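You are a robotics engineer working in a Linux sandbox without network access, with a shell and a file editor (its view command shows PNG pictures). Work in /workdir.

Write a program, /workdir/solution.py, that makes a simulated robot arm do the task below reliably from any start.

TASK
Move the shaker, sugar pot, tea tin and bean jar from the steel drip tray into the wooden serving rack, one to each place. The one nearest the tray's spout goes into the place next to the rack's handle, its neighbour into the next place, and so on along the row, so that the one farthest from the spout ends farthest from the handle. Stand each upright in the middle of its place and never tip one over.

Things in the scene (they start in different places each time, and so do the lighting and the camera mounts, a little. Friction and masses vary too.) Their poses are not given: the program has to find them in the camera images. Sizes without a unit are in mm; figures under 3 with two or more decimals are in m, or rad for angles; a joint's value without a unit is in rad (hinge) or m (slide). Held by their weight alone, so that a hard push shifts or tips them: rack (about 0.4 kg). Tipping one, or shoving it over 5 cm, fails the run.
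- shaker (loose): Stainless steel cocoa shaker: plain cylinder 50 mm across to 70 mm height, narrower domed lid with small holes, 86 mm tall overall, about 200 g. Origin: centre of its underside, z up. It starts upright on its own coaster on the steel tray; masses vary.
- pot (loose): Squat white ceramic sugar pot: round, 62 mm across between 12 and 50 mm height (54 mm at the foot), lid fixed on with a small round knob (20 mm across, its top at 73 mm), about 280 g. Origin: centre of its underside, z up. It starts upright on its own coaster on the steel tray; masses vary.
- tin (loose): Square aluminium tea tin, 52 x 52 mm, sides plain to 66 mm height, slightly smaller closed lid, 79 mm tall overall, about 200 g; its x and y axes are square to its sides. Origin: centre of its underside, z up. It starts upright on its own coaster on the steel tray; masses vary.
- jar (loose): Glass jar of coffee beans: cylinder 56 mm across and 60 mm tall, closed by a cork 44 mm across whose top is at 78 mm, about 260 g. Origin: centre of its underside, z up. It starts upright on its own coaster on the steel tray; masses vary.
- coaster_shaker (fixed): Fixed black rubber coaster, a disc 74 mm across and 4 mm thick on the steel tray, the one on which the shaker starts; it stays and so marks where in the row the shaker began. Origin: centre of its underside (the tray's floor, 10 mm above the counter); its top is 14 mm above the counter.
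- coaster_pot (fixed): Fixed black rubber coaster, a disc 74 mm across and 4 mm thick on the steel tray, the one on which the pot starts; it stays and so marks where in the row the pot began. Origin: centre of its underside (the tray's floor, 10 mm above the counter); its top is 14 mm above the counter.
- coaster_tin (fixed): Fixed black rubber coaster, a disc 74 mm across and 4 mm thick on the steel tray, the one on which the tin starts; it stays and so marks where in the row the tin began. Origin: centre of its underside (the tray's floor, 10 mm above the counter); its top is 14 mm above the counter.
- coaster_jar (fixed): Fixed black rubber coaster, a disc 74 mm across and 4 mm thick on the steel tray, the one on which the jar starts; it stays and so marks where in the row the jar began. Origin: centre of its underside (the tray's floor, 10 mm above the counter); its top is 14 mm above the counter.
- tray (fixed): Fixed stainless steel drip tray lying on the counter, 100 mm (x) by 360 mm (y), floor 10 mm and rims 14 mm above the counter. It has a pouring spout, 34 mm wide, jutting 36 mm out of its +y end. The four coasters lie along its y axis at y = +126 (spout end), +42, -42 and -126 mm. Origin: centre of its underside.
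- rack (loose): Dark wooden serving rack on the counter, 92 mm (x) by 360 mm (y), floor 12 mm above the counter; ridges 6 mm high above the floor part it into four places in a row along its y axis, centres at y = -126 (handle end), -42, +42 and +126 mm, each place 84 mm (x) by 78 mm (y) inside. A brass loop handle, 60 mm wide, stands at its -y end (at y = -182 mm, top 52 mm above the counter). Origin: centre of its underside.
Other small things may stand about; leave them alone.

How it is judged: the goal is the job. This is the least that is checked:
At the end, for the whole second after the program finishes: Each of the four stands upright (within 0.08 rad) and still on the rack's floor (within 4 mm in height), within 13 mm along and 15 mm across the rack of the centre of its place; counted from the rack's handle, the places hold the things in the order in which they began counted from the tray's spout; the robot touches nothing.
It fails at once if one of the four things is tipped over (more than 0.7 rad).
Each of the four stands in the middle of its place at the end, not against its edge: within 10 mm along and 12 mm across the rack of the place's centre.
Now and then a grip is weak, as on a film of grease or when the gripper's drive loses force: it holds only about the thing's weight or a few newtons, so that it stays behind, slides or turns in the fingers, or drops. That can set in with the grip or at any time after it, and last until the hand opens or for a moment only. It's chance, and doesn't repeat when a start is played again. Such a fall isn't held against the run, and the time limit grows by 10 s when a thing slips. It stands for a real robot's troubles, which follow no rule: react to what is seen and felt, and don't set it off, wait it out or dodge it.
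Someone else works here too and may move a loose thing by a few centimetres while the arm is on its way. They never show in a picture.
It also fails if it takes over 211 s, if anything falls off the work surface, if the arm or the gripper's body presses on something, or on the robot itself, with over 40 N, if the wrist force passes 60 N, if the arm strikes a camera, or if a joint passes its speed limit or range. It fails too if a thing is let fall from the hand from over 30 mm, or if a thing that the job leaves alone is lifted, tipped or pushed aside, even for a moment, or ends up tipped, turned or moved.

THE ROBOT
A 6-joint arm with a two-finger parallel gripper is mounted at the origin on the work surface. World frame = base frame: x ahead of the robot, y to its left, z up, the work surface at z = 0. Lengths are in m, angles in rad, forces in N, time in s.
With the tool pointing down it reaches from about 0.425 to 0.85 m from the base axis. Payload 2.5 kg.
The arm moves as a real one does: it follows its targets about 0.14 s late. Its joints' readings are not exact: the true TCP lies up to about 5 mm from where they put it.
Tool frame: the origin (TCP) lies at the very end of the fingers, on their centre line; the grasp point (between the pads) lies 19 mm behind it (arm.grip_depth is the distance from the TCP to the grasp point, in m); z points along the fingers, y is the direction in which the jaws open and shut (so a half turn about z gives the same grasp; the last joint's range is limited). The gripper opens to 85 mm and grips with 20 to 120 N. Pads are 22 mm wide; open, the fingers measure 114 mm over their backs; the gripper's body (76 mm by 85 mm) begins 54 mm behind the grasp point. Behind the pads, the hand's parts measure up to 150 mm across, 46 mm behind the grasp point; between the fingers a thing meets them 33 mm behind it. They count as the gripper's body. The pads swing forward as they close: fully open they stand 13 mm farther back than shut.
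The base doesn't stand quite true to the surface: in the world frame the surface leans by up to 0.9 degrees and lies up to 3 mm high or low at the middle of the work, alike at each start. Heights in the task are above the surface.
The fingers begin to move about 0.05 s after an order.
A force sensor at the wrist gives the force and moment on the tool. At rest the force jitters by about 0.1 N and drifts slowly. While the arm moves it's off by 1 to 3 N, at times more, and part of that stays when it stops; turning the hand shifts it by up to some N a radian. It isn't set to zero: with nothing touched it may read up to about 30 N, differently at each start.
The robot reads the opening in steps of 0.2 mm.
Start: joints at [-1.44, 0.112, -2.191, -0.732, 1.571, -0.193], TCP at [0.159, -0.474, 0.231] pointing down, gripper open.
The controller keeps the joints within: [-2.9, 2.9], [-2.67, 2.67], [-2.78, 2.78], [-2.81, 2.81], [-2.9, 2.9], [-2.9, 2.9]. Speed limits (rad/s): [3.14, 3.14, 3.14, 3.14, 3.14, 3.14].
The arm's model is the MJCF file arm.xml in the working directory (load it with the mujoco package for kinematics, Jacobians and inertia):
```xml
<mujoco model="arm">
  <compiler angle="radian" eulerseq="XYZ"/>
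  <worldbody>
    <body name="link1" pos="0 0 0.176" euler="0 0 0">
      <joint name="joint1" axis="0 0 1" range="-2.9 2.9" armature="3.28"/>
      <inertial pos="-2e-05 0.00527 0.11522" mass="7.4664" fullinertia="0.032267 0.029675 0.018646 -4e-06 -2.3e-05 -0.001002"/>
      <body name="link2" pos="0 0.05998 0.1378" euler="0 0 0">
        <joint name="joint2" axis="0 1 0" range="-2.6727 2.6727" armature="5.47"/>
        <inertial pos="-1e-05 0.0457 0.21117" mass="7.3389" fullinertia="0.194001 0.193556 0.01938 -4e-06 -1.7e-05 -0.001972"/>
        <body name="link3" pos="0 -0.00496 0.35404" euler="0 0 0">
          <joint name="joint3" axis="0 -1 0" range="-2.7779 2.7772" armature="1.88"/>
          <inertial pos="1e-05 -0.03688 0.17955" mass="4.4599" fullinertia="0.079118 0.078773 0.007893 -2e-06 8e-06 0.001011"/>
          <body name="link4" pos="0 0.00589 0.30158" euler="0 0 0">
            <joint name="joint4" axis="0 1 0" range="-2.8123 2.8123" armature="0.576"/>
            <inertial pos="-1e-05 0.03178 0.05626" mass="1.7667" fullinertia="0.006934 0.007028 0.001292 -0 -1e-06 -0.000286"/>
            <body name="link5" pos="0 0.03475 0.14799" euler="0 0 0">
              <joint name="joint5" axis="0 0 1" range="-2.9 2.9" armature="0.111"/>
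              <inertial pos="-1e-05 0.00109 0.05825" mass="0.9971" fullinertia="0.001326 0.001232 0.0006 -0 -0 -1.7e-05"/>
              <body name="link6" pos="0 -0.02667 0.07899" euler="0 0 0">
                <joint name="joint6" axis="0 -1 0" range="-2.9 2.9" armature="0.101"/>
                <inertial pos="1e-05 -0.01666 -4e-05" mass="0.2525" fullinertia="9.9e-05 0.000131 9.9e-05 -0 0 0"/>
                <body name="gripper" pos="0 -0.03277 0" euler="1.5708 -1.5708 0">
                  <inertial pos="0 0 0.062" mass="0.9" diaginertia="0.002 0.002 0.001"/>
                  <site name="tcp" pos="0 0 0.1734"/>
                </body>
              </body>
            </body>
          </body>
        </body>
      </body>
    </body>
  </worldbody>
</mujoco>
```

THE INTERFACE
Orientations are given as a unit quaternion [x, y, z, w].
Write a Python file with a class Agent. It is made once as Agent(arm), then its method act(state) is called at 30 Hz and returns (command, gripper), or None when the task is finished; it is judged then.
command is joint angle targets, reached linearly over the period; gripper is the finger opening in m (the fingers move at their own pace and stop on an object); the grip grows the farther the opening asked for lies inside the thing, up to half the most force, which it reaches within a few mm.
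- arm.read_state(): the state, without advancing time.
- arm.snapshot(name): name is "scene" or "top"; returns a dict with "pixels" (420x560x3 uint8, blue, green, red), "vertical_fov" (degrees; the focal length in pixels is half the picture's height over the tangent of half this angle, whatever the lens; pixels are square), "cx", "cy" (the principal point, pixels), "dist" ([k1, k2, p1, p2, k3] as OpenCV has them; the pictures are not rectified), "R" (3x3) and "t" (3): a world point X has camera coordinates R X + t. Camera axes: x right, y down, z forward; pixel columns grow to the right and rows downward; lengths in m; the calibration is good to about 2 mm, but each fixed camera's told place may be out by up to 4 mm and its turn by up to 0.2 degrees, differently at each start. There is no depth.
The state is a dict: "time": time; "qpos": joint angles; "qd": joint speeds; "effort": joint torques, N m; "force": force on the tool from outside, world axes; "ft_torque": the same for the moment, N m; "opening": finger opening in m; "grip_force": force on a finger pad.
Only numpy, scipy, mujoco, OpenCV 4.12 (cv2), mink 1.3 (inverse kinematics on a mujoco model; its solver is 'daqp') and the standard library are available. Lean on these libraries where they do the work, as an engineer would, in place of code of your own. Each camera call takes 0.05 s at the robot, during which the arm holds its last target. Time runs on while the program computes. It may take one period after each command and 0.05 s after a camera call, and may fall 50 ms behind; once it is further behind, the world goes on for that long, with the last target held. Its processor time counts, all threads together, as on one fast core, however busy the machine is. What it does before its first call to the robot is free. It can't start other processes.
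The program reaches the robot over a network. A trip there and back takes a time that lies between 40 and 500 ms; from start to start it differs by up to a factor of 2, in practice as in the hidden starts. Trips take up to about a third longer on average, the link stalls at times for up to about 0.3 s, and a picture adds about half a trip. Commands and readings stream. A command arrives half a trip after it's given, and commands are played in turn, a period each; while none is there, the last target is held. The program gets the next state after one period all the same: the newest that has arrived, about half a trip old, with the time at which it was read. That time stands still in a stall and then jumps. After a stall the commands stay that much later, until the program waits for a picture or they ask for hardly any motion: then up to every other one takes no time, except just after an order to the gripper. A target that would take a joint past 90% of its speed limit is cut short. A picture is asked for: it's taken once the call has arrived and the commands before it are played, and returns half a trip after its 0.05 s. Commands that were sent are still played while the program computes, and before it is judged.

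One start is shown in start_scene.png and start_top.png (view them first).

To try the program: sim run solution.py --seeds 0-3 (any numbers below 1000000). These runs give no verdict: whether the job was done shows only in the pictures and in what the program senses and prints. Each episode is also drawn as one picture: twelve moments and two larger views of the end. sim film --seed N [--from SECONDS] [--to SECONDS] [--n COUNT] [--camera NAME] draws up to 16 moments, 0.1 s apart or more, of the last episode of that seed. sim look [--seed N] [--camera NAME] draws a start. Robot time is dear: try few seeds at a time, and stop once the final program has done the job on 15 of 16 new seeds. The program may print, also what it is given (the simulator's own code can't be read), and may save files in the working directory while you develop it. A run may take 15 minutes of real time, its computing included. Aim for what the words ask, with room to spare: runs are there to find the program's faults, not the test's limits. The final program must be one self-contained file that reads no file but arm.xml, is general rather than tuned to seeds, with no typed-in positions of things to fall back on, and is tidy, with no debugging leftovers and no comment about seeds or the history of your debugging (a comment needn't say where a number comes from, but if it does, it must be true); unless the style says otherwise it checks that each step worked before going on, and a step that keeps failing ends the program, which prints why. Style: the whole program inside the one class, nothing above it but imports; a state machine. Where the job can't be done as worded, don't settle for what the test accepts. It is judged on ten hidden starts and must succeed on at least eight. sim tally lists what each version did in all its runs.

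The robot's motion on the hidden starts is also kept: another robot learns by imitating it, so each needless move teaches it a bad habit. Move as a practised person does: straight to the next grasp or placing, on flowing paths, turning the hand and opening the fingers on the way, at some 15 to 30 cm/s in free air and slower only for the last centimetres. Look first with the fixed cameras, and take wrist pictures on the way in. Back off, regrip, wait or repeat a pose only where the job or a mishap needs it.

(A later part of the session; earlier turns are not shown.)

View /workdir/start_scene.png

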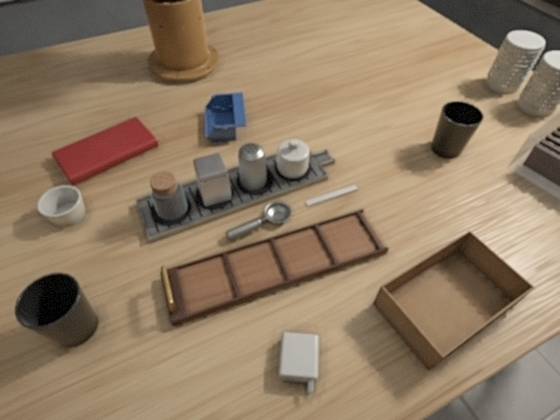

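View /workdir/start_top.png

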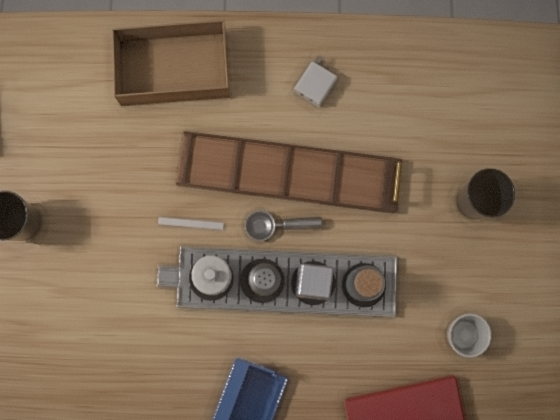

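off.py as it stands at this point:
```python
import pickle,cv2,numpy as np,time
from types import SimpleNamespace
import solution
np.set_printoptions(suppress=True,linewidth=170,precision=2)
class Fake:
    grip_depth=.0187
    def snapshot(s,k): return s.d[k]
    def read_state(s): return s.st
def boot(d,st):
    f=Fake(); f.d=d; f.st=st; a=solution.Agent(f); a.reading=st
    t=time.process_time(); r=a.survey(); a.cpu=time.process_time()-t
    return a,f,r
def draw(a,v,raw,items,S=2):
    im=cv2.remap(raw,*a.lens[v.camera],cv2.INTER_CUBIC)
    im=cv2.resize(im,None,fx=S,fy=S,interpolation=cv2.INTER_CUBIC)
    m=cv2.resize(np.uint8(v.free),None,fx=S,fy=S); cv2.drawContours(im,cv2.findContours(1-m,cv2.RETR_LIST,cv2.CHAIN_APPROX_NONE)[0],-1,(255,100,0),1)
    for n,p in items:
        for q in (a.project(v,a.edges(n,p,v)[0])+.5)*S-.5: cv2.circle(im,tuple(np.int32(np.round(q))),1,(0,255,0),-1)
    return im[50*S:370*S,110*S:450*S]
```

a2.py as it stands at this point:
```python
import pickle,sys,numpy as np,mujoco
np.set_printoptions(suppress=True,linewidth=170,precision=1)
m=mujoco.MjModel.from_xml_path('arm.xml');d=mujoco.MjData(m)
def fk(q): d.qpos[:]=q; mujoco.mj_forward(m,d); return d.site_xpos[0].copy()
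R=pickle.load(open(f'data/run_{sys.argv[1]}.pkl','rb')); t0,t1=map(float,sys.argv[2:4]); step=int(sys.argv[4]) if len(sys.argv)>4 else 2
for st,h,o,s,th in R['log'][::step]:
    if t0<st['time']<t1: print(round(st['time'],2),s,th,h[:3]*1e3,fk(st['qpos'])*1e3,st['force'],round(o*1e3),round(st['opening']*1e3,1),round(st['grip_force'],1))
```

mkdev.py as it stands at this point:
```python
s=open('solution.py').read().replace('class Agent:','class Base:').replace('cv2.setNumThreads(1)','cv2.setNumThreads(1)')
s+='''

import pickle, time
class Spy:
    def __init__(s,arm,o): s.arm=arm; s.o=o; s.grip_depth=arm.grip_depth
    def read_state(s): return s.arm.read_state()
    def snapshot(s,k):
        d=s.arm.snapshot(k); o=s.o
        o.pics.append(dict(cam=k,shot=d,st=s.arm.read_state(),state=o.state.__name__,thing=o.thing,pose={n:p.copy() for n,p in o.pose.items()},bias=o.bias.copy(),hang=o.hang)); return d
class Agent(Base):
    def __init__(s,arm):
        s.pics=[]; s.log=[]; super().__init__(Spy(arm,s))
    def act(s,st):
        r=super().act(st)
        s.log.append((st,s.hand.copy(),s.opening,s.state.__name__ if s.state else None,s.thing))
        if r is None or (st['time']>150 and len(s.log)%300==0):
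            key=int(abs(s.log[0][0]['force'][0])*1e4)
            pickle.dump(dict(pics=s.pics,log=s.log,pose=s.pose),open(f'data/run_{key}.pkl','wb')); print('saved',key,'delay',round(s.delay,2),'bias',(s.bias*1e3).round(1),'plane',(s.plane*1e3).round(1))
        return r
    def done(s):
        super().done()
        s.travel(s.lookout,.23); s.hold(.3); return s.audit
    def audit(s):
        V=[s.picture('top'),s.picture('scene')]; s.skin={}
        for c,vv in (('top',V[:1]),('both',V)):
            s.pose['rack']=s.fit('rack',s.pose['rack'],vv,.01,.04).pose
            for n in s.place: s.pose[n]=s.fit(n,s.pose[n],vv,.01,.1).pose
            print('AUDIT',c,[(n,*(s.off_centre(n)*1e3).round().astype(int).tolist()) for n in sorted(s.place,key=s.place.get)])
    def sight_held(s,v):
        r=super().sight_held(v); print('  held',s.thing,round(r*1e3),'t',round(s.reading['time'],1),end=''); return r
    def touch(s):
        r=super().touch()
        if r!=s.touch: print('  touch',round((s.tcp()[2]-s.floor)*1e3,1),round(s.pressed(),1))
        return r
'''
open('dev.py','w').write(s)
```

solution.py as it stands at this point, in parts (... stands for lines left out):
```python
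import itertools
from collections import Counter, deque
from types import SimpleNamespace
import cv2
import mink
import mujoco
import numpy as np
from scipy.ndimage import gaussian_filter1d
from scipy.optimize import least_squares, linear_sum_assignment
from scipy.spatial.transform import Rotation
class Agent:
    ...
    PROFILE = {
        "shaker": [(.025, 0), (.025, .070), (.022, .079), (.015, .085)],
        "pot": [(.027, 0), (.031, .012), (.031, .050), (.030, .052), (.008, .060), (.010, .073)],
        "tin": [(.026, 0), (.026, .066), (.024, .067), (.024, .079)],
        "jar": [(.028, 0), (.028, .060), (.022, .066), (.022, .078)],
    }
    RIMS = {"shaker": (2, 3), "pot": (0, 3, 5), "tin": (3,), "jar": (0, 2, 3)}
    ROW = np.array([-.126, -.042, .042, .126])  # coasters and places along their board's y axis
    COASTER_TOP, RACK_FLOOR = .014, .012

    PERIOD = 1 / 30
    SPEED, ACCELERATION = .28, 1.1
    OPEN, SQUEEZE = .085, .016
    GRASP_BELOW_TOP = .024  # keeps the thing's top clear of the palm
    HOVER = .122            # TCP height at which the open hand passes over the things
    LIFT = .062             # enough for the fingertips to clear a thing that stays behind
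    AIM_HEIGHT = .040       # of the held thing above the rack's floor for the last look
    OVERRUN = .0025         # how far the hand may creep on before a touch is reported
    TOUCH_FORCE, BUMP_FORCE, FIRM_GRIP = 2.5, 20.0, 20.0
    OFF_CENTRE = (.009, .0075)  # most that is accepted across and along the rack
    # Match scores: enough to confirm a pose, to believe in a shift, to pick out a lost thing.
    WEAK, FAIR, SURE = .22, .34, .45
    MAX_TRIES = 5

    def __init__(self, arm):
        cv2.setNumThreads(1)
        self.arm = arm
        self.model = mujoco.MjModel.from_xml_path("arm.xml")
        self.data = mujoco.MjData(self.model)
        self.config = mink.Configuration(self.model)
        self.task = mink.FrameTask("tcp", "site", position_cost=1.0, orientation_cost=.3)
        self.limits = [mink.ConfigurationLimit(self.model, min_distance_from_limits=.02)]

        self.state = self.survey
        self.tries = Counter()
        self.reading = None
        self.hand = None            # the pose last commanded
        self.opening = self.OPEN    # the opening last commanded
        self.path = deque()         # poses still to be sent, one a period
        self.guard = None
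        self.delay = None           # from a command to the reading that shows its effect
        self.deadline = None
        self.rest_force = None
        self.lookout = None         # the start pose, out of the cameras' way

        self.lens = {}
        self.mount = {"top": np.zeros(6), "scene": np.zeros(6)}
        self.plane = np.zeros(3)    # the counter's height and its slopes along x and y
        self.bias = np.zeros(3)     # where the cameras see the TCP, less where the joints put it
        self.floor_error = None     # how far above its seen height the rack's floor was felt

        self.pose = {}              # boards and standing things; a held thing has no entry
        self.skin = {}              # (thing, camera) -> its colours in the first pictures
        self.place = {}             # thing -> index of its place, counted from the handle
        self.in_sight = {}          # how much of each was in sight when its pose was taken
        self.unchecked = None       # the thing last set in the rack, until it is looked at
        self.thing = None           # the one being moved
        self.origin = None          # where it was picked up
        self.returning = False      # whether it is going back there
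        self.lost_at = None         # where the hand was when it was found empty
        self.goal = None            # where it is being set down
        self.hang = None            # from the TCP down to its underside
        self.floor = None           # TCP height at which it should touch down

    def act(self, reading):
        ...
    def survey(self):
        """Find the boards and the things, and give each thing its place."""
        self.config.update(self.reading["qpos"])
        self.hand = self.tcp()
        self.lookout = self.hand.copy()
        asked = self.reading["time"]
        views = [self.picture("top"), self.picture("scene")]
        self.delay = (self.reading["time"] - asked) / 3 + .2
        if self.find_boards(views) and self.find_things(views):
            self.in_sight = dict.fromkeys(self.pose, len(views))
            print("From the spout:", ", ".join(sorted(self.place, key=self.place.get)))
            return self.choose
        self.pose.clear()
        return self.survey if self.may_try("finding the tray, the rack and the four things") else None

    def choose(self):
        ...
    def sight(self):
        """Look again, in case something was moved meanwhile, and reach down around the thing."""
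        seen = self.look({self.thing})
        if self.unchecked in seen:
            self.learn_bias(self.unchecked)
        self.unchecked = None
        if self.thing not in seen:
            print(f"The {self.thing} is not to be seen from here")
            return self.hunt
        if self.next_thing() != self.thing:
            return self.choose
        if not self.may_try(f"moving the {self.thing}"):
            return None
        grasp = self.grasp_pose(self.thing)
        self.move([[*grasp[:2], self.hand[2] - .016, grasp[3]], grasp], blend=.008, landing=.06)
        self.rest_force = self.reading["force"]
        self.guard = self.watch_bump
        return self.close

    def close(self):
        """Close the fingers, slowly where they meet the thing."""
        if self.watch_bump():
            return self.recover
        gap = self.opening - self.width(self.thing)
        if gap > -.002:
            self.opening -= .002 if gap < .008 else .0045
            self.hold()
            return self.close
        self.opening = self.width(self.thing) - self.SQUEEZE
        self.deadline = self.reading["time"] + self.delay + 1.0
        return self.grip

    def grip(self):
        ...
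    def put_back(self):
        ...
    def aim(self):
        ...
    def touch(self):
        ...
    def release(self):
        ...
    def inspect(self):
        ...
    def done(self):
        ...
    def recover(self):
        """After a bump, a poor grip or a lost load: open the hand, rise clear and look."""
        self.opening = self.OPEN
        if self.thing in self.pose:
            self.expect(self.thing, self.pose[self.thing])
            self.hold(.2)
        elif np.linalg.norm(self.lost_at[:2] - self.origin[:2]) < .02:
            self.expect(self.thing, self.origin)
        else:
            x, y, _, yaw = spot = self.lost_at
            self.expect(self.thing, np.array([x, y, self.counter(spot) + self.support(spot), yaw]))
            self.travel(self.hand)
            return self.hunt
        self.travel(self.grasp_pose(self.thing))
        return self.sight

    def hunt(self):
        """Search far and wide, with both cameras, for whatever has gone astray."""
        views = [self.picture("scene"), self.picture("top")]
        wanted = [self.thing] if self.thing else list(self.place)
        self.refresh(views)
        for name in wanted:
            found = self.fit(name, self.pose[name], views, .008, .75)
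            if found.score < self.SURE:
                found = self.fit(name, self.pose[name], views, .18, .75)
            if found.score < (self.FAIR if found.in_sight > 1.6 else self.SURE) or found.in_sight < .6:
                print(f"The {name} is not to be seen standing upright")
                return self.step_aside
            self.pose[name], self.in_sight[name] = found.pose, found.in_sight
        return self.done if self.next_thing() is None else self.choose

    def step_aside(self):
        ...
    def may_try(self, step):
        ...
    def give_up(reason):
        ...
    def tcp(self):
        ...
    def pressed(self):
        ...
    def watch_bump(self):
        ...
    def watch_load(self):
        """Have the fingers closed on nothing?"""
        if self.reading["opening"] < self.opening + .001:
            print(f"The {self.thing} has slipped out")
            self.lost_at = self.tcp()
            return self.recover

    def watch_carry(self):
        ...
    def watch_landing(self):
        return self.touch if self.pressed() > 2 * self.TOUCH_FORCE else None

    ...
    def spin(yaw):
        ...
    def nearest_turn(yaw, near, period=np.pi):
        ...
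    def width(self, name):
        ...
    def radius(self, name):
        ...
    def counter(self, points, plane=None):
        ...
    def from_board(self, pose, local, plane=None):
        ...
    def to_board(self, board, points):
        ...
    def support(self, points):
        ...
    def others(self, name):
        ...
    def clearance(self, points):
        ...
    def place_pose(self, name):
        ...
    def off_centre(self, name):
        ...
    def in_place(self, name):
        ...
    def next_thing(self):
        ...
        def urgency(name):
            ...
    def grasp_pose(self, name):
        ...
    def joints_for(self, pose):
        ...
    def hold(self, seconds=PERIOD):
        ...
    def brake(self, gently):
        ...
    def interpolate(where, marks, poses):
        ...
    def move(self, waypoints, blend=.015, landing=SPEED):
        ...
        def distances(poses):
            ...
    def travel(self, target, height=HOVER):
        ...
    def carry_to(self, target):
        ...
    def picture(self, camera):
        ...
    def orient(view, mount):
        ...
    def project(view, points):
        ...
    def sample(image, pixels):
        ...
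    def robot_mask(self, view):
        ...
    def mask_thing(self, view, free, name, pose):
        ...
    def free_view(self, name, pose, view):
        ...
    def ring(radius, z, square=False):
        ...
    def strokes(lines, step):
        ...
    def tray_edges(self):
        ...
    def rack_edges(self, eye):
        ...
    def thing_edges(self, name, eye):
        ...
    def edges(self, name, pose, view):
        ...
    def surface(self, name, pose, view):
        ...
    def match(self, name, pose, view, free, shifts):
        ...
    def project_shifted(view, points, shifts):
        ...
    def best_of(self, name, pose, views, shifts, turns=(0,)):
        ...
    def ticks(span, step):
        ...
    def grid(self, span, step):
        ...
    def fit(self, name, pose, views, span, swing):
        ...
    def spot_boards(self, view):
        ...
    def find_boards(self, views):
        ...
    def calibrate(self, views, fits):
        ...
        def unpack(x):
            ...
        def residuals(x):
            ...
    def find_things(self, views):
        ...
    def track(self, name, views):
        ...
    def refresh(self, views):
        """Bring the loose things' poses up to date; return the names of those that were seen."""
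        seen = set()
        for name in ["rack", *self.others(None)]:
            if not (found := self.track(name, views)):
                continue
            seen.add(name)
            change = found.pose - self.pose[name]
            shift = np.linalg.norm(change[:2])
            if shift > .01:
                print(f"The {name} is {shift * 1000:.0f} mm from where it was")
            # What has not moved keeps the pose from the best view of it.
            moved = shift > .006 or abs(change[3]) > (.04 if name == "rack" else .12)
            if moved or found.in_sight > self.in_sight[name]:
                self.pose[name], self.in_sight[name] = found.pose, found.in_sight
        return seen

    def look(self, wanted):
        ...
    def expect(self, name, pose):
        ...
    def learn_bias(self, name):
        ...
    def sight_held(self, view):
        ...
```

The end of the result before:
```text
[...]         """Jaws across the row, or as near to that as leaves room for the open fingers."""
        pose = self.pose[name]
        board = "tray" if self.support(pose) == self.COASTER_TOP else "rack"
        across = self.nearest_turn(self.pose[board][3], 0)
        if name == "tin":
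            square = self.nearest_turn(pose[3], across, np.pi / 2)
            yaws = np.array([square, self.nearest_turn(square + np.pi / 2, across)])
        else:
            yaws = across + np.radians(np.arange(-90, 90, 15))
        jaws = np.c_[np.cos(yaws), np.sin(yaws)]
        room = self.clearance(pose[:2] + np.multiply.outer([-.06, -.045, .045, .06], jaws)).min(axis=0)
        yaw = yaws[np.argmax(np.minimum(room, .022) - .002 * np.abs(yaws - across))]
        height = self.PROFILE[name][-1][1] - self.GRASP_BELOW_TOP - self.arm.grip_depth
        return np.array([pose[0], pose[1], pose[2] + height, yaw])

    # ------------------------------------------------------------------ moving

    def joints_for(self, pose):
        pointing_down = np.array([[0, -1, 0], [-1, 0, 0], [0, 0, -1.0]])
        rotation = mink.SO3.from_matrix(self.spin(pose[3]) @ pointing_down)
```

```bash
cd /workdir; python - <<'E'
s=open('solution.py').read()
def rep(a,b):
    global s
    assert s.count(a)==1,(s.count(a),a); s=s.replace(a,b)
rep("    OPEN, SQUEEZE = .085, .016\n","    OPEN = .085\n    SQUEEZE = .005          # small, so that fingers which lose a thing can't land on its top\n")
rep('''        gap = self.opening - self.width(self.thing)
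        if gap > -.002:
            self.opening -= .002 if gap < .008 else .0045
            self.hold()
            return self.close
        self.opening = self.width(self.thing) - self.SQUEEZE
''','''        shut = self.width(self.thing) - self.SQUEEZE
        if self.opening > shut:
            self.opening = max(shut, self.opening - (.0045 if self.opening > shut + .012 else .0022))
            self.hold()
            return self.close
''')
rep('''if self.reading["opening"] < self.opening + .001:''','''if self.reading["grip_force"] < .5 and self.reading["opening"] < self.opening + .001:''')
rep("return self.touch if self.pressed() > 2 * self.TOUCH_FORCE else None","return self.touch if self.pressed() > 2 * self.TOUCH_FORCE else self.watch_load()")
rep("elif np.linalg.norm(self.lost_at","elif self.returning or np.linalg.norm(self.lost_at")
rep('''        if self.thing not in seen:
            print(f"The {self.thing} is not to be seen from here")
            return self.hunt
        if self.next_thing() != self.thing:
            return self.choose
        if not self.may_try(f"moving the {self.thing}"):
            return None
''','''        if self.thing not in seen and self.thing != self.hunted:
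            print(f"The {self.thing} is not to be seen from here")
            return self.hunt
        self.hunted = None
        if not self.may_try(f"moving the {self.thing}"):
            return None
        if self.next_thing() != self.thing:
            return self.choose
''')
rep("            self.pose[name], self.in_sight[name] = found.pose, found.in_sight\n        return self.done","            self.pose[name], self.in_sight[name] = found.pose, found.in_sight\n        self.hunted = self.thing\n        return self.done")
rep("        self.thing = None           # the one","        self.hunted = None          # the thing that a search has just found\n        self.thing = None           # the one")
rep("        self.pose.clear()\n","        self.pose.clear()\n        self.place.clear()\n")
rep("2.5, 20.0, 20.0","2.5, 20.0, 18.0")
open('solution.py','w').write(s)
d=open('mkdev.py').read()
d=d.replace("'t',round(s.reading['time'],1),end","'t',round(s.reading['time'],1),'grip',round(s.reading['grip_force']),round(s.reading['opening']*1e3,1),end")
open('mkdev.py','w').write(d)
E
python mkdev.py; sim run dev.py --seeds 12-15
```

```text
seed 12: ran (53.7 s, 1.18 s of it while the program computed)
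  peaks (forces smoothed over 0.04 s; joint_speed as a share of its limit): {'wrist_N': 20.49, 'joint_speed': 0.34}
  printed:
    From the spout: shaker, pot, tin, jar
    The jar is not to be seen from here
    The jar is not to be seen standing upright
      held jar 0 t 19.0 grip 64 54.2  touch -1.0 3.1
      held shaker 0 t 28.2 grip 62 48.2  touch -2.6 2.9
      held tin 0 t 36.6 grip 62 51.1  touch -1.7 3.1
      held pot 0 t 44.4 grip 65 59.1  touch -2.1 2.6
    Place 1: shaker, +1 mm along, +4 mm across
    Place 2: pot, +0 mm along, -1 mm across
    Place 3: tin, -1 mm along, -4 mm across
    Place 4: jar, -5 mm along, +3 mm across
    Done
    AUDIT top [('shaker', 4, 1), ('pot', 2, -2), ('tin', 1, -2), ('jar', 4, -2)]
    AUDIT both [('shaker', 4, 0), ('pot', 0, 0), ('tin', 1, -3), ('jar', 2, -4)]
    saved 36911 delay 0.59 bias [ 3.5 -0.4  0. ] plane [-0.5  8.5  0.1]
seed 13: ran (48.13 s, 0.91 s of it while the program computed)
  peaks (forces smoothed over 0.04 s; joint_speed as a share of its limit): {'wrist_N': 39.35, 'joint_speed': 0.34}; upsets: ['rack was moved 32 mm at 3.6 s']
  printed:
    From the spout: shaker, pot, jar, tin
    The rack is 31 mm from where it was
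      held tin 0 t 8.0 grip 63 51.1  touch -0.3 2.9
      held shaker 0 t 16.8 grip 62 48.4  touch -3.4 2.8
      held jar 0 t 25.2 grip 63 54.2  touch -1.6 3.1
    The grip on the pot went weak
      held pot 0 t 31.6 grip 65 59.3  touch 0.6 3.6
      held pot 0 t 38.6 grip 57 59.5  touch -1.9 3.0
    Place 1: shaker, +0 mm along, +1 mm across
    Place 2: pot, +0 mm along, -2 mm across
    Place 3: jar, -0 mm along, -1 mm across
    Place 4: tin, -4 mm along, -0 mm across
    Done
    AUDIT top [('shaker', 2, 1), ('pot', 3, 1), ('jar', 1, 1), ('tin', -1, -2)]
    AUDIT both [('shaker', 1, 0), ('pot', -1, 1), ('jar', -1, -1), ('tin', -2, -3)]
    saved 22637 delay 0.55 bias [-0.5  0.   0. ] plane [ 0.7 29.9 -3.9]
seed 14: ran (42.48 s, 0.87 s of it while the program computed)
  peaks (forces smoothed over 0.04 s; joint_speed as a share of its limit): {'wrist_N': 17.07, 'joint_speed': 0.33}
  printed:
    From the spout: shaker, tin, pot, jar
      held jar 0 t 8.7 grip 64 54.2  touch -2.9 2.8
      held shaker 0 t 18.2 grip 62 48.2  touch -2.4 3.0
      held pot 0 t 25.9 grip 65 59.1  touch -2.6 3.1
      held tin 0 t 33.7 grip 63 51.1  touch -2.5 2.6
    Place 1: shaker, -2 mm along, +2 mm across
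    Place 2: tin, -1 mm along, -1 mm across
    Place 3: pot, -3 mm along, -0 mm across
    Place 4: jar, -2 mm along, -2 mm across
    Done
    AUDIT top [('shaker', 2, -3), ('tin', -1, -2), ('pot', 1, -5), ('jar', 0, -1)]
    AUDIT both [('shaker', 1, -2), ('tin', -1, -1), ('pot', -2, -2), ('jar', -2, -2)]
    saved 58569 delay 0.56 bias [0. 0. 0.] plane [-0.4  5.1  1.7]
seed 15: ran (40.56 s, 0.69 s of it while the program computed)
  peaks (forces smoothed over 0.04 s; joint_speed as a share of its limit): {'wrist_N': 18.94, 'joint_speed': 0.33}
  printed:
    From the spout: tin, shaker, jar, pot
      held pot 0 t 7.7 grip 65 59.3  touch 0.3 3.6
      held shaker 0 t 15.7 grip 62 48.2  touch -1.2 2.6
      held jar 0 t 23.4 grip 63 54.2  touch -0.7 2.9
      held tin 0 t 31.6 grip 63 51.1  touch -2.1 2.6
    Place 1: tin, +3 mm along, -1 mm across
    Place 2: shaker, -0 mm along, +1 mm across
    Place 3: jar, +0 mm along, -1 mm across
    Place 4: pot, +0 mm along, -4 mm across
    Done
    AUDIT top [('tin', 3, 2), ('shaker', 2, 1), ('jar', 3, 0), ('pot', 2, -2)]
    AUDIT both [('tin', 3, 2), ('shaker', 2, 0), ('jar', 2, -1), ('pot', -1, -1)]
    saved 20872 delay 0.52 bias [-2.1  0.1  0. ] plane [-0.1 23.6 -3.1]
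seed 12 drawn, picture: /workdir/pics/film_28_12.png
seed 13 drawn, picture: /workdir/pics/film_28_13.png
seed 14 drawn, picture: /workdir/pics/film_28_14.png
seed 15 drawn, picture: /workdir/pics/film_28_15.png
4 run
```

```bash
cd /workdir; cat > t15.py <<'E'
from off import *
import sys
R=pickle.load(open(f'data/run_{sys.argv[1]}.pkl','rb')); P=R['pics']
a,f,r=boot({'top':P[0]['shot'],'scene':P[1]['shot']},P[0]['st']); ims=[]
for i in map(int,sys.argv[2:]):
    p=P[i]; f.d={p['cam']:p['shot']}; f.st=p['st']; a.bias=p['bias']; a.pose=dict(p['pose']); a.thing=n=p['thing']; v=a.picture(p['cam'])
    r=a.fit(n,a.pose[n],[v],.006,.08); print(p['cam'],p['state'],(r.pose-a.pose[n])*1e3,r.score,r.in_sight, a.pose[n],a.tcp())
    ims.append(draw(a,v,p['shot']['pixels'],[(n,r.pose)]))
cv2.imwrite('pics/z.png',np.hstack(ims))
E
export OMP_NUM_THREADS=1 OPENBLAS_NUM_THREADS=1;  python t15.py 36911 2 3; python - <<'E'
import pickle,numpy as np
R=pickle.load(open('/workdir/data/run_22637.pkl','rb'));L=R['log'];f0=L[0][0]['force']
print([(round(l[0]['time'],2),l[3],round(np.linalg.norm(l[0]['force']-f0))) for l in L if np.linalg.norm(l[0]['force']-f0)>22])
E
python a2.py 22637 29.6 34.5 2
```

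View /workdir/pics/z.png

```text
From the spout: shaker, pot, tin, jar
scene sight [-0.5  0.5  0.   0. ] 0.85786176 0.35952455 [ 0.65 -0.16  0.01 -0.1 ] [ 0.65 -0.16  0.12 -0.1 ]
top sight [-8. -8.  0.  0.] 0.0 0.0 [ 0.65 -0.16  0.01 -0.1 ] [ 0.65 -0.16  0.12 -0.1 ]
[(33.42, 'release', 25), (33.46, 'release', 28), (33.49, 'release', 31), (33.52, 'release', 34), (33.56, 'release', 37), (33.59, 'release', 40)]
29.61 close pot [457.9  26.8  43.5] [458.6  26.7 116.7] [-2.1 20.8  7.1] 85 85.0 0.0
29.68 close pot [457.9  26.8  41.1] [459.5  26.6 111.8] [-2.4 20.7  6.9] 85 85.0 0.0
29.74 close pot [457.9  26.8  40.7] [460.2  26.5 102.3] [-1.5 22.1  9.3] 85 85.0 0.0
29.81 close pot [457.9  26.8  40.7] [460.4  26.3  88.5] [-3.  21.3  7.5] 76 85.0 0.0
29.88 close pot [457.9  26.8  40.7] [459.3  26.4  73.2] [-0.7 22.3  5.4] 67 85.0 0.0
29.94 close pot [457.9  26.8  40.7] [457.5  26.7  60.2] [-2.6 21.8  5.8] 63 85.0 0.0
30.01 close pot [457.9  26.8  40.7] [457.   26.8  51.8] [-2.3 21.4  6.3] 58 85.0 0.0
30.07 grip pot [457.9  26.8  40.7] [457.4  26.8  46.6] [-2.5 20.6  5.1] 57 85.0 0.0
30.14 grip pot [457.9  26.8  40.7] [457.6  26.7  42.9] [-1.8 20.9  4.8] 57 85.0 0.0
30.21 grip pot [457.9  26.8  40.7] [457.7  26.7  40.9] [-2.1 21.3  5.9] 57 84.5 0.0
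30.27 grip pot [457.9  26.8  40.7] [458.2  26.7  40.6] [-1.8 21.1  5.8] 57 76.5 0.0
30.34 grip pot [457.9  26.8  40.7] [458.6  26.6  40.9] [-2.  21.3  5.8] 57 67.3 0.0
30.41 grip pot [457.9  26.8  40.7] [458.5  26.4  41. ] [-6.3 21.2 10.9] 57 62.2 2.6
30.48 aim pot [457.9  26.8  41.9] [458.9  26.3  41.7] [-11.9  21.6  20.5] 57 59.5 62.5
30.54 aim pot [457.9  26.8  46.8] [458.9  26.3  41.7] [-11.5  22.   20.9] 57 59.5 62.5
30.61 aim pot [457.9  26.8  56.5] [459.   26.4  41.7] [-3.1 21.4  9.3] 57 59.3 65.1
30.68 aim pot [458.1  26.7  70.7] [459.3  26.3  41.6] [-1.1 20.8  4.8] 57 59.8 54.1
30.74 put_back pot [459.   26.3  83.6] [459.1  26.3  41.4] [-2.  20.5  5.9] 57 60.9 13.9
30.81 put_back pot [460.2  25.7  89.3] [459.6  26.3  41.9] [-8.  21.5 18.1] 57 59.3 67.0
30.88 aim pot [460.4  25.6  90.4] [459.5  26.3  41.9] [-4.9 21.5 15.2] 57 59.3 66.6
30.94 aim pot [460.4  25.6  90.4] [459.5  26.3  41.9] [-3.5 21.5 11.7] 57 59.3 66.4
31.01 touch pot [460.4  25.6  90. ] [458.4  26.4  42.3] [-1.8 21.2  2. ] 57 59.3 65.3
31.69 touch pot [460.1  25.7  87.3] [460.2  25.6  89.4] [-1.8 21.1  3.5] 57 59.3 65.4
31.76 touch pot [459.5  26.   80.1] [460.4  25.6  89.6] [-1.7 21.   3.3] 57 59.3 65.4
31.82 touch pot [458.6  26.5  69. ] [460.6  25.6  89.8] [-1.8 21.   3.2] 57 59.3 65.4
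31.89 touch pot [458.   26.7  59.1] [460.7  25.6  90. ] [-1.9 21.1  3.5] 57 59.3 65.4
31.96 touch pot [458.   26.8  53.5] [460.8  25.6  90.1] [-1.7 21.1  3.4] 57 59.3 65.4
32.02 touch pot [457.9  26.8  50.5] [460.8  25.6  90.2] [-1.6 21.1  3.6] 57 59.3 65.4
32.09 touch pot [457.9  26.8  47.8] [460.8  25.6  90.2] [-1.6 21.2  3.5] 57 59.3 65.4
32.16 touch pot [457.9  26.8  45.2] [461.2  25.6  90. ] [-1.9 21.8  3.8] 57 59.3 65.4
32.23 touch pot [457.9  26.8  43.6] [462.5  25.3  87.8] [-1.9 20.6  5.7] 57 59.3 65.4
32.29 touch pot [457.9  26.8  43.4] [462.6  25.3  80.9] [-1.2 21.7  4.8] 57 59.3 65.4
32.36 touch pot [457.9  26.8  43.1] [461.2  25.5  70.5] [-0.7 21.6  2.1] 57 59.3 65.4
32.42 touch pot [457.9  26.8  42.8] [459.6  25.7  60.8] [-1.1 21.   1.9] 57 59.3 65.4
32.49 touch pot [457.9  26.8  42.4] [458.4  25.9  54.3] [-1.1 21.5  2. ] 57 59.3 65.4
32.56 touch pot [457.9  26.8  42.1] [458.2  26.   50.5] [-1.5 21.4  3.7] 57 59.3 65.4
32.62 touch pot [457.9  26.8  41.8] [458.7  26.   48.1] [-1.2 21.2  3.4] 57 59.3 65.4
32.69 touch pot [457.9  26.8  41.5] [458.8  26.1  45.9] [-1.8 21.6  3.6] 57 59.3 65.4
32.76 touch pot [457.9  26.8  41.2] [458.6  26.3  44.4] [-2.4 21.5  3.3] 57 59.3 65.4
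32.83 touch pot [457.9  26.8  40.9] [458.7  26.5  43.8] [-1.8 21.2  3.4] 57 59.3 65.4
32.89 touch pot [457.9  26.8  40.6] [458.8  26.5  43.6] [-1.5 21.3  3.7] 57 59.3 65.4
32.96 touch pot [457.9  26.8  40.3] [458.8  26.6  43.2] [-1.8 21.1  3.7] 57 59.3 65.4
33.02 touch pot [457.9  26.8  40. ] [458.8  26.7  42.8] [-1.8 21.2  3.7] 57 59.3 65.4
33.09 touch pot [457.9  26.8  39.7] [458.7  26.7  42.4] [-1.6 21.4  3.6] 57 59.3 65.4
33.16 touch pot [457.9  26.8  39.4] [458.7  26.7  42.1] [-1.7 21.5  3.5] 57 59.3 65.4
33.23 release pot [457.9  26.8  39.4] [458.7  26.7  42. ] [-5.8 21.8 10. ] 85 59.3 66.0
33.29 release pot [457.9  26.8  39.4] [458.7  26.7  41.9] [-9.7 22.2 15.8] 85 59.3 66.7
33.36 release pot [457.9  26.8  39.4] [458.7  26.7  41.9] [-13.   22.2  21. ] 85 59.3 67.2
33.42 release pot [457.9  26.8  39.4] [458.7  26.7  41.8] [-16.4  22.5  26.2] 85 59.3 67.8
33.49 release pot [457.9  26.8  39.4] [458.7  26.7  41.8] [-19.8  22.9  31. ] 85 59.3 68.3
33.56 release pot [457.9  26.8  39.4] [458.8  26.7  41.8] [-23.1  23.2  36.2] 85 59.3 68.9
33.62 release pot [457.9  26.8  39.4] [458.8  26.8  41.7] [-9.1 20.9 15. ] 85 59.8 44.8
33.69 sight pot [457.9  26.8  39.8] [459.3  26.5  40.4] [-2.6 20.6  4.9] 85 68.7 0.0
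33.76 sight pot [457.9  26.8  42.5] [459.4  27.1  40.2] [-1.4 21.9  6.1] 85 77.6 0.0
33.83 sight pot [457.9  26.8  49.8] [459.4  26.8  40. ] [-1.8 21.3  6.2] 85 84.7 0.0
33.89 sight pot [457.9  26.8  62. ] [459.2  26.9  39.9] [-1.7 21.1  6.1] 85 85.0 0.0
33.96 sight pot [457.9  26.8  78.5] [459.3  26.9  40. ] [-1.6 21.3  6.5] 85 85.0 0.0
34.02 sight pot [457.9  26.8  95. ] [459.2  26.8  39.9] [-1.9 21.2  6. ] 85 85.0 0.0
34.09 sight pot [457.9  26.8 107.5] [459.3  26.9  40. ] [-1.6 21.5  6.2] 85 85.0 0.0
34.16 sight pot [457.9  26.8 115. ] [459.2  26.8  39.9] [-1.6 21.1  6.4] 85 85.0 0.0
34.23 sight pot [457.9  26.8 117.9] [458.2  27.   39.5] [-1.5 21.2  4.8] 85 85.0 0.0
34.29 sight pot [457.9  26.8 118.3] [457.3  27.1  42.3] [-2.2 20.9  5.2] 85 85.0 0.0
```

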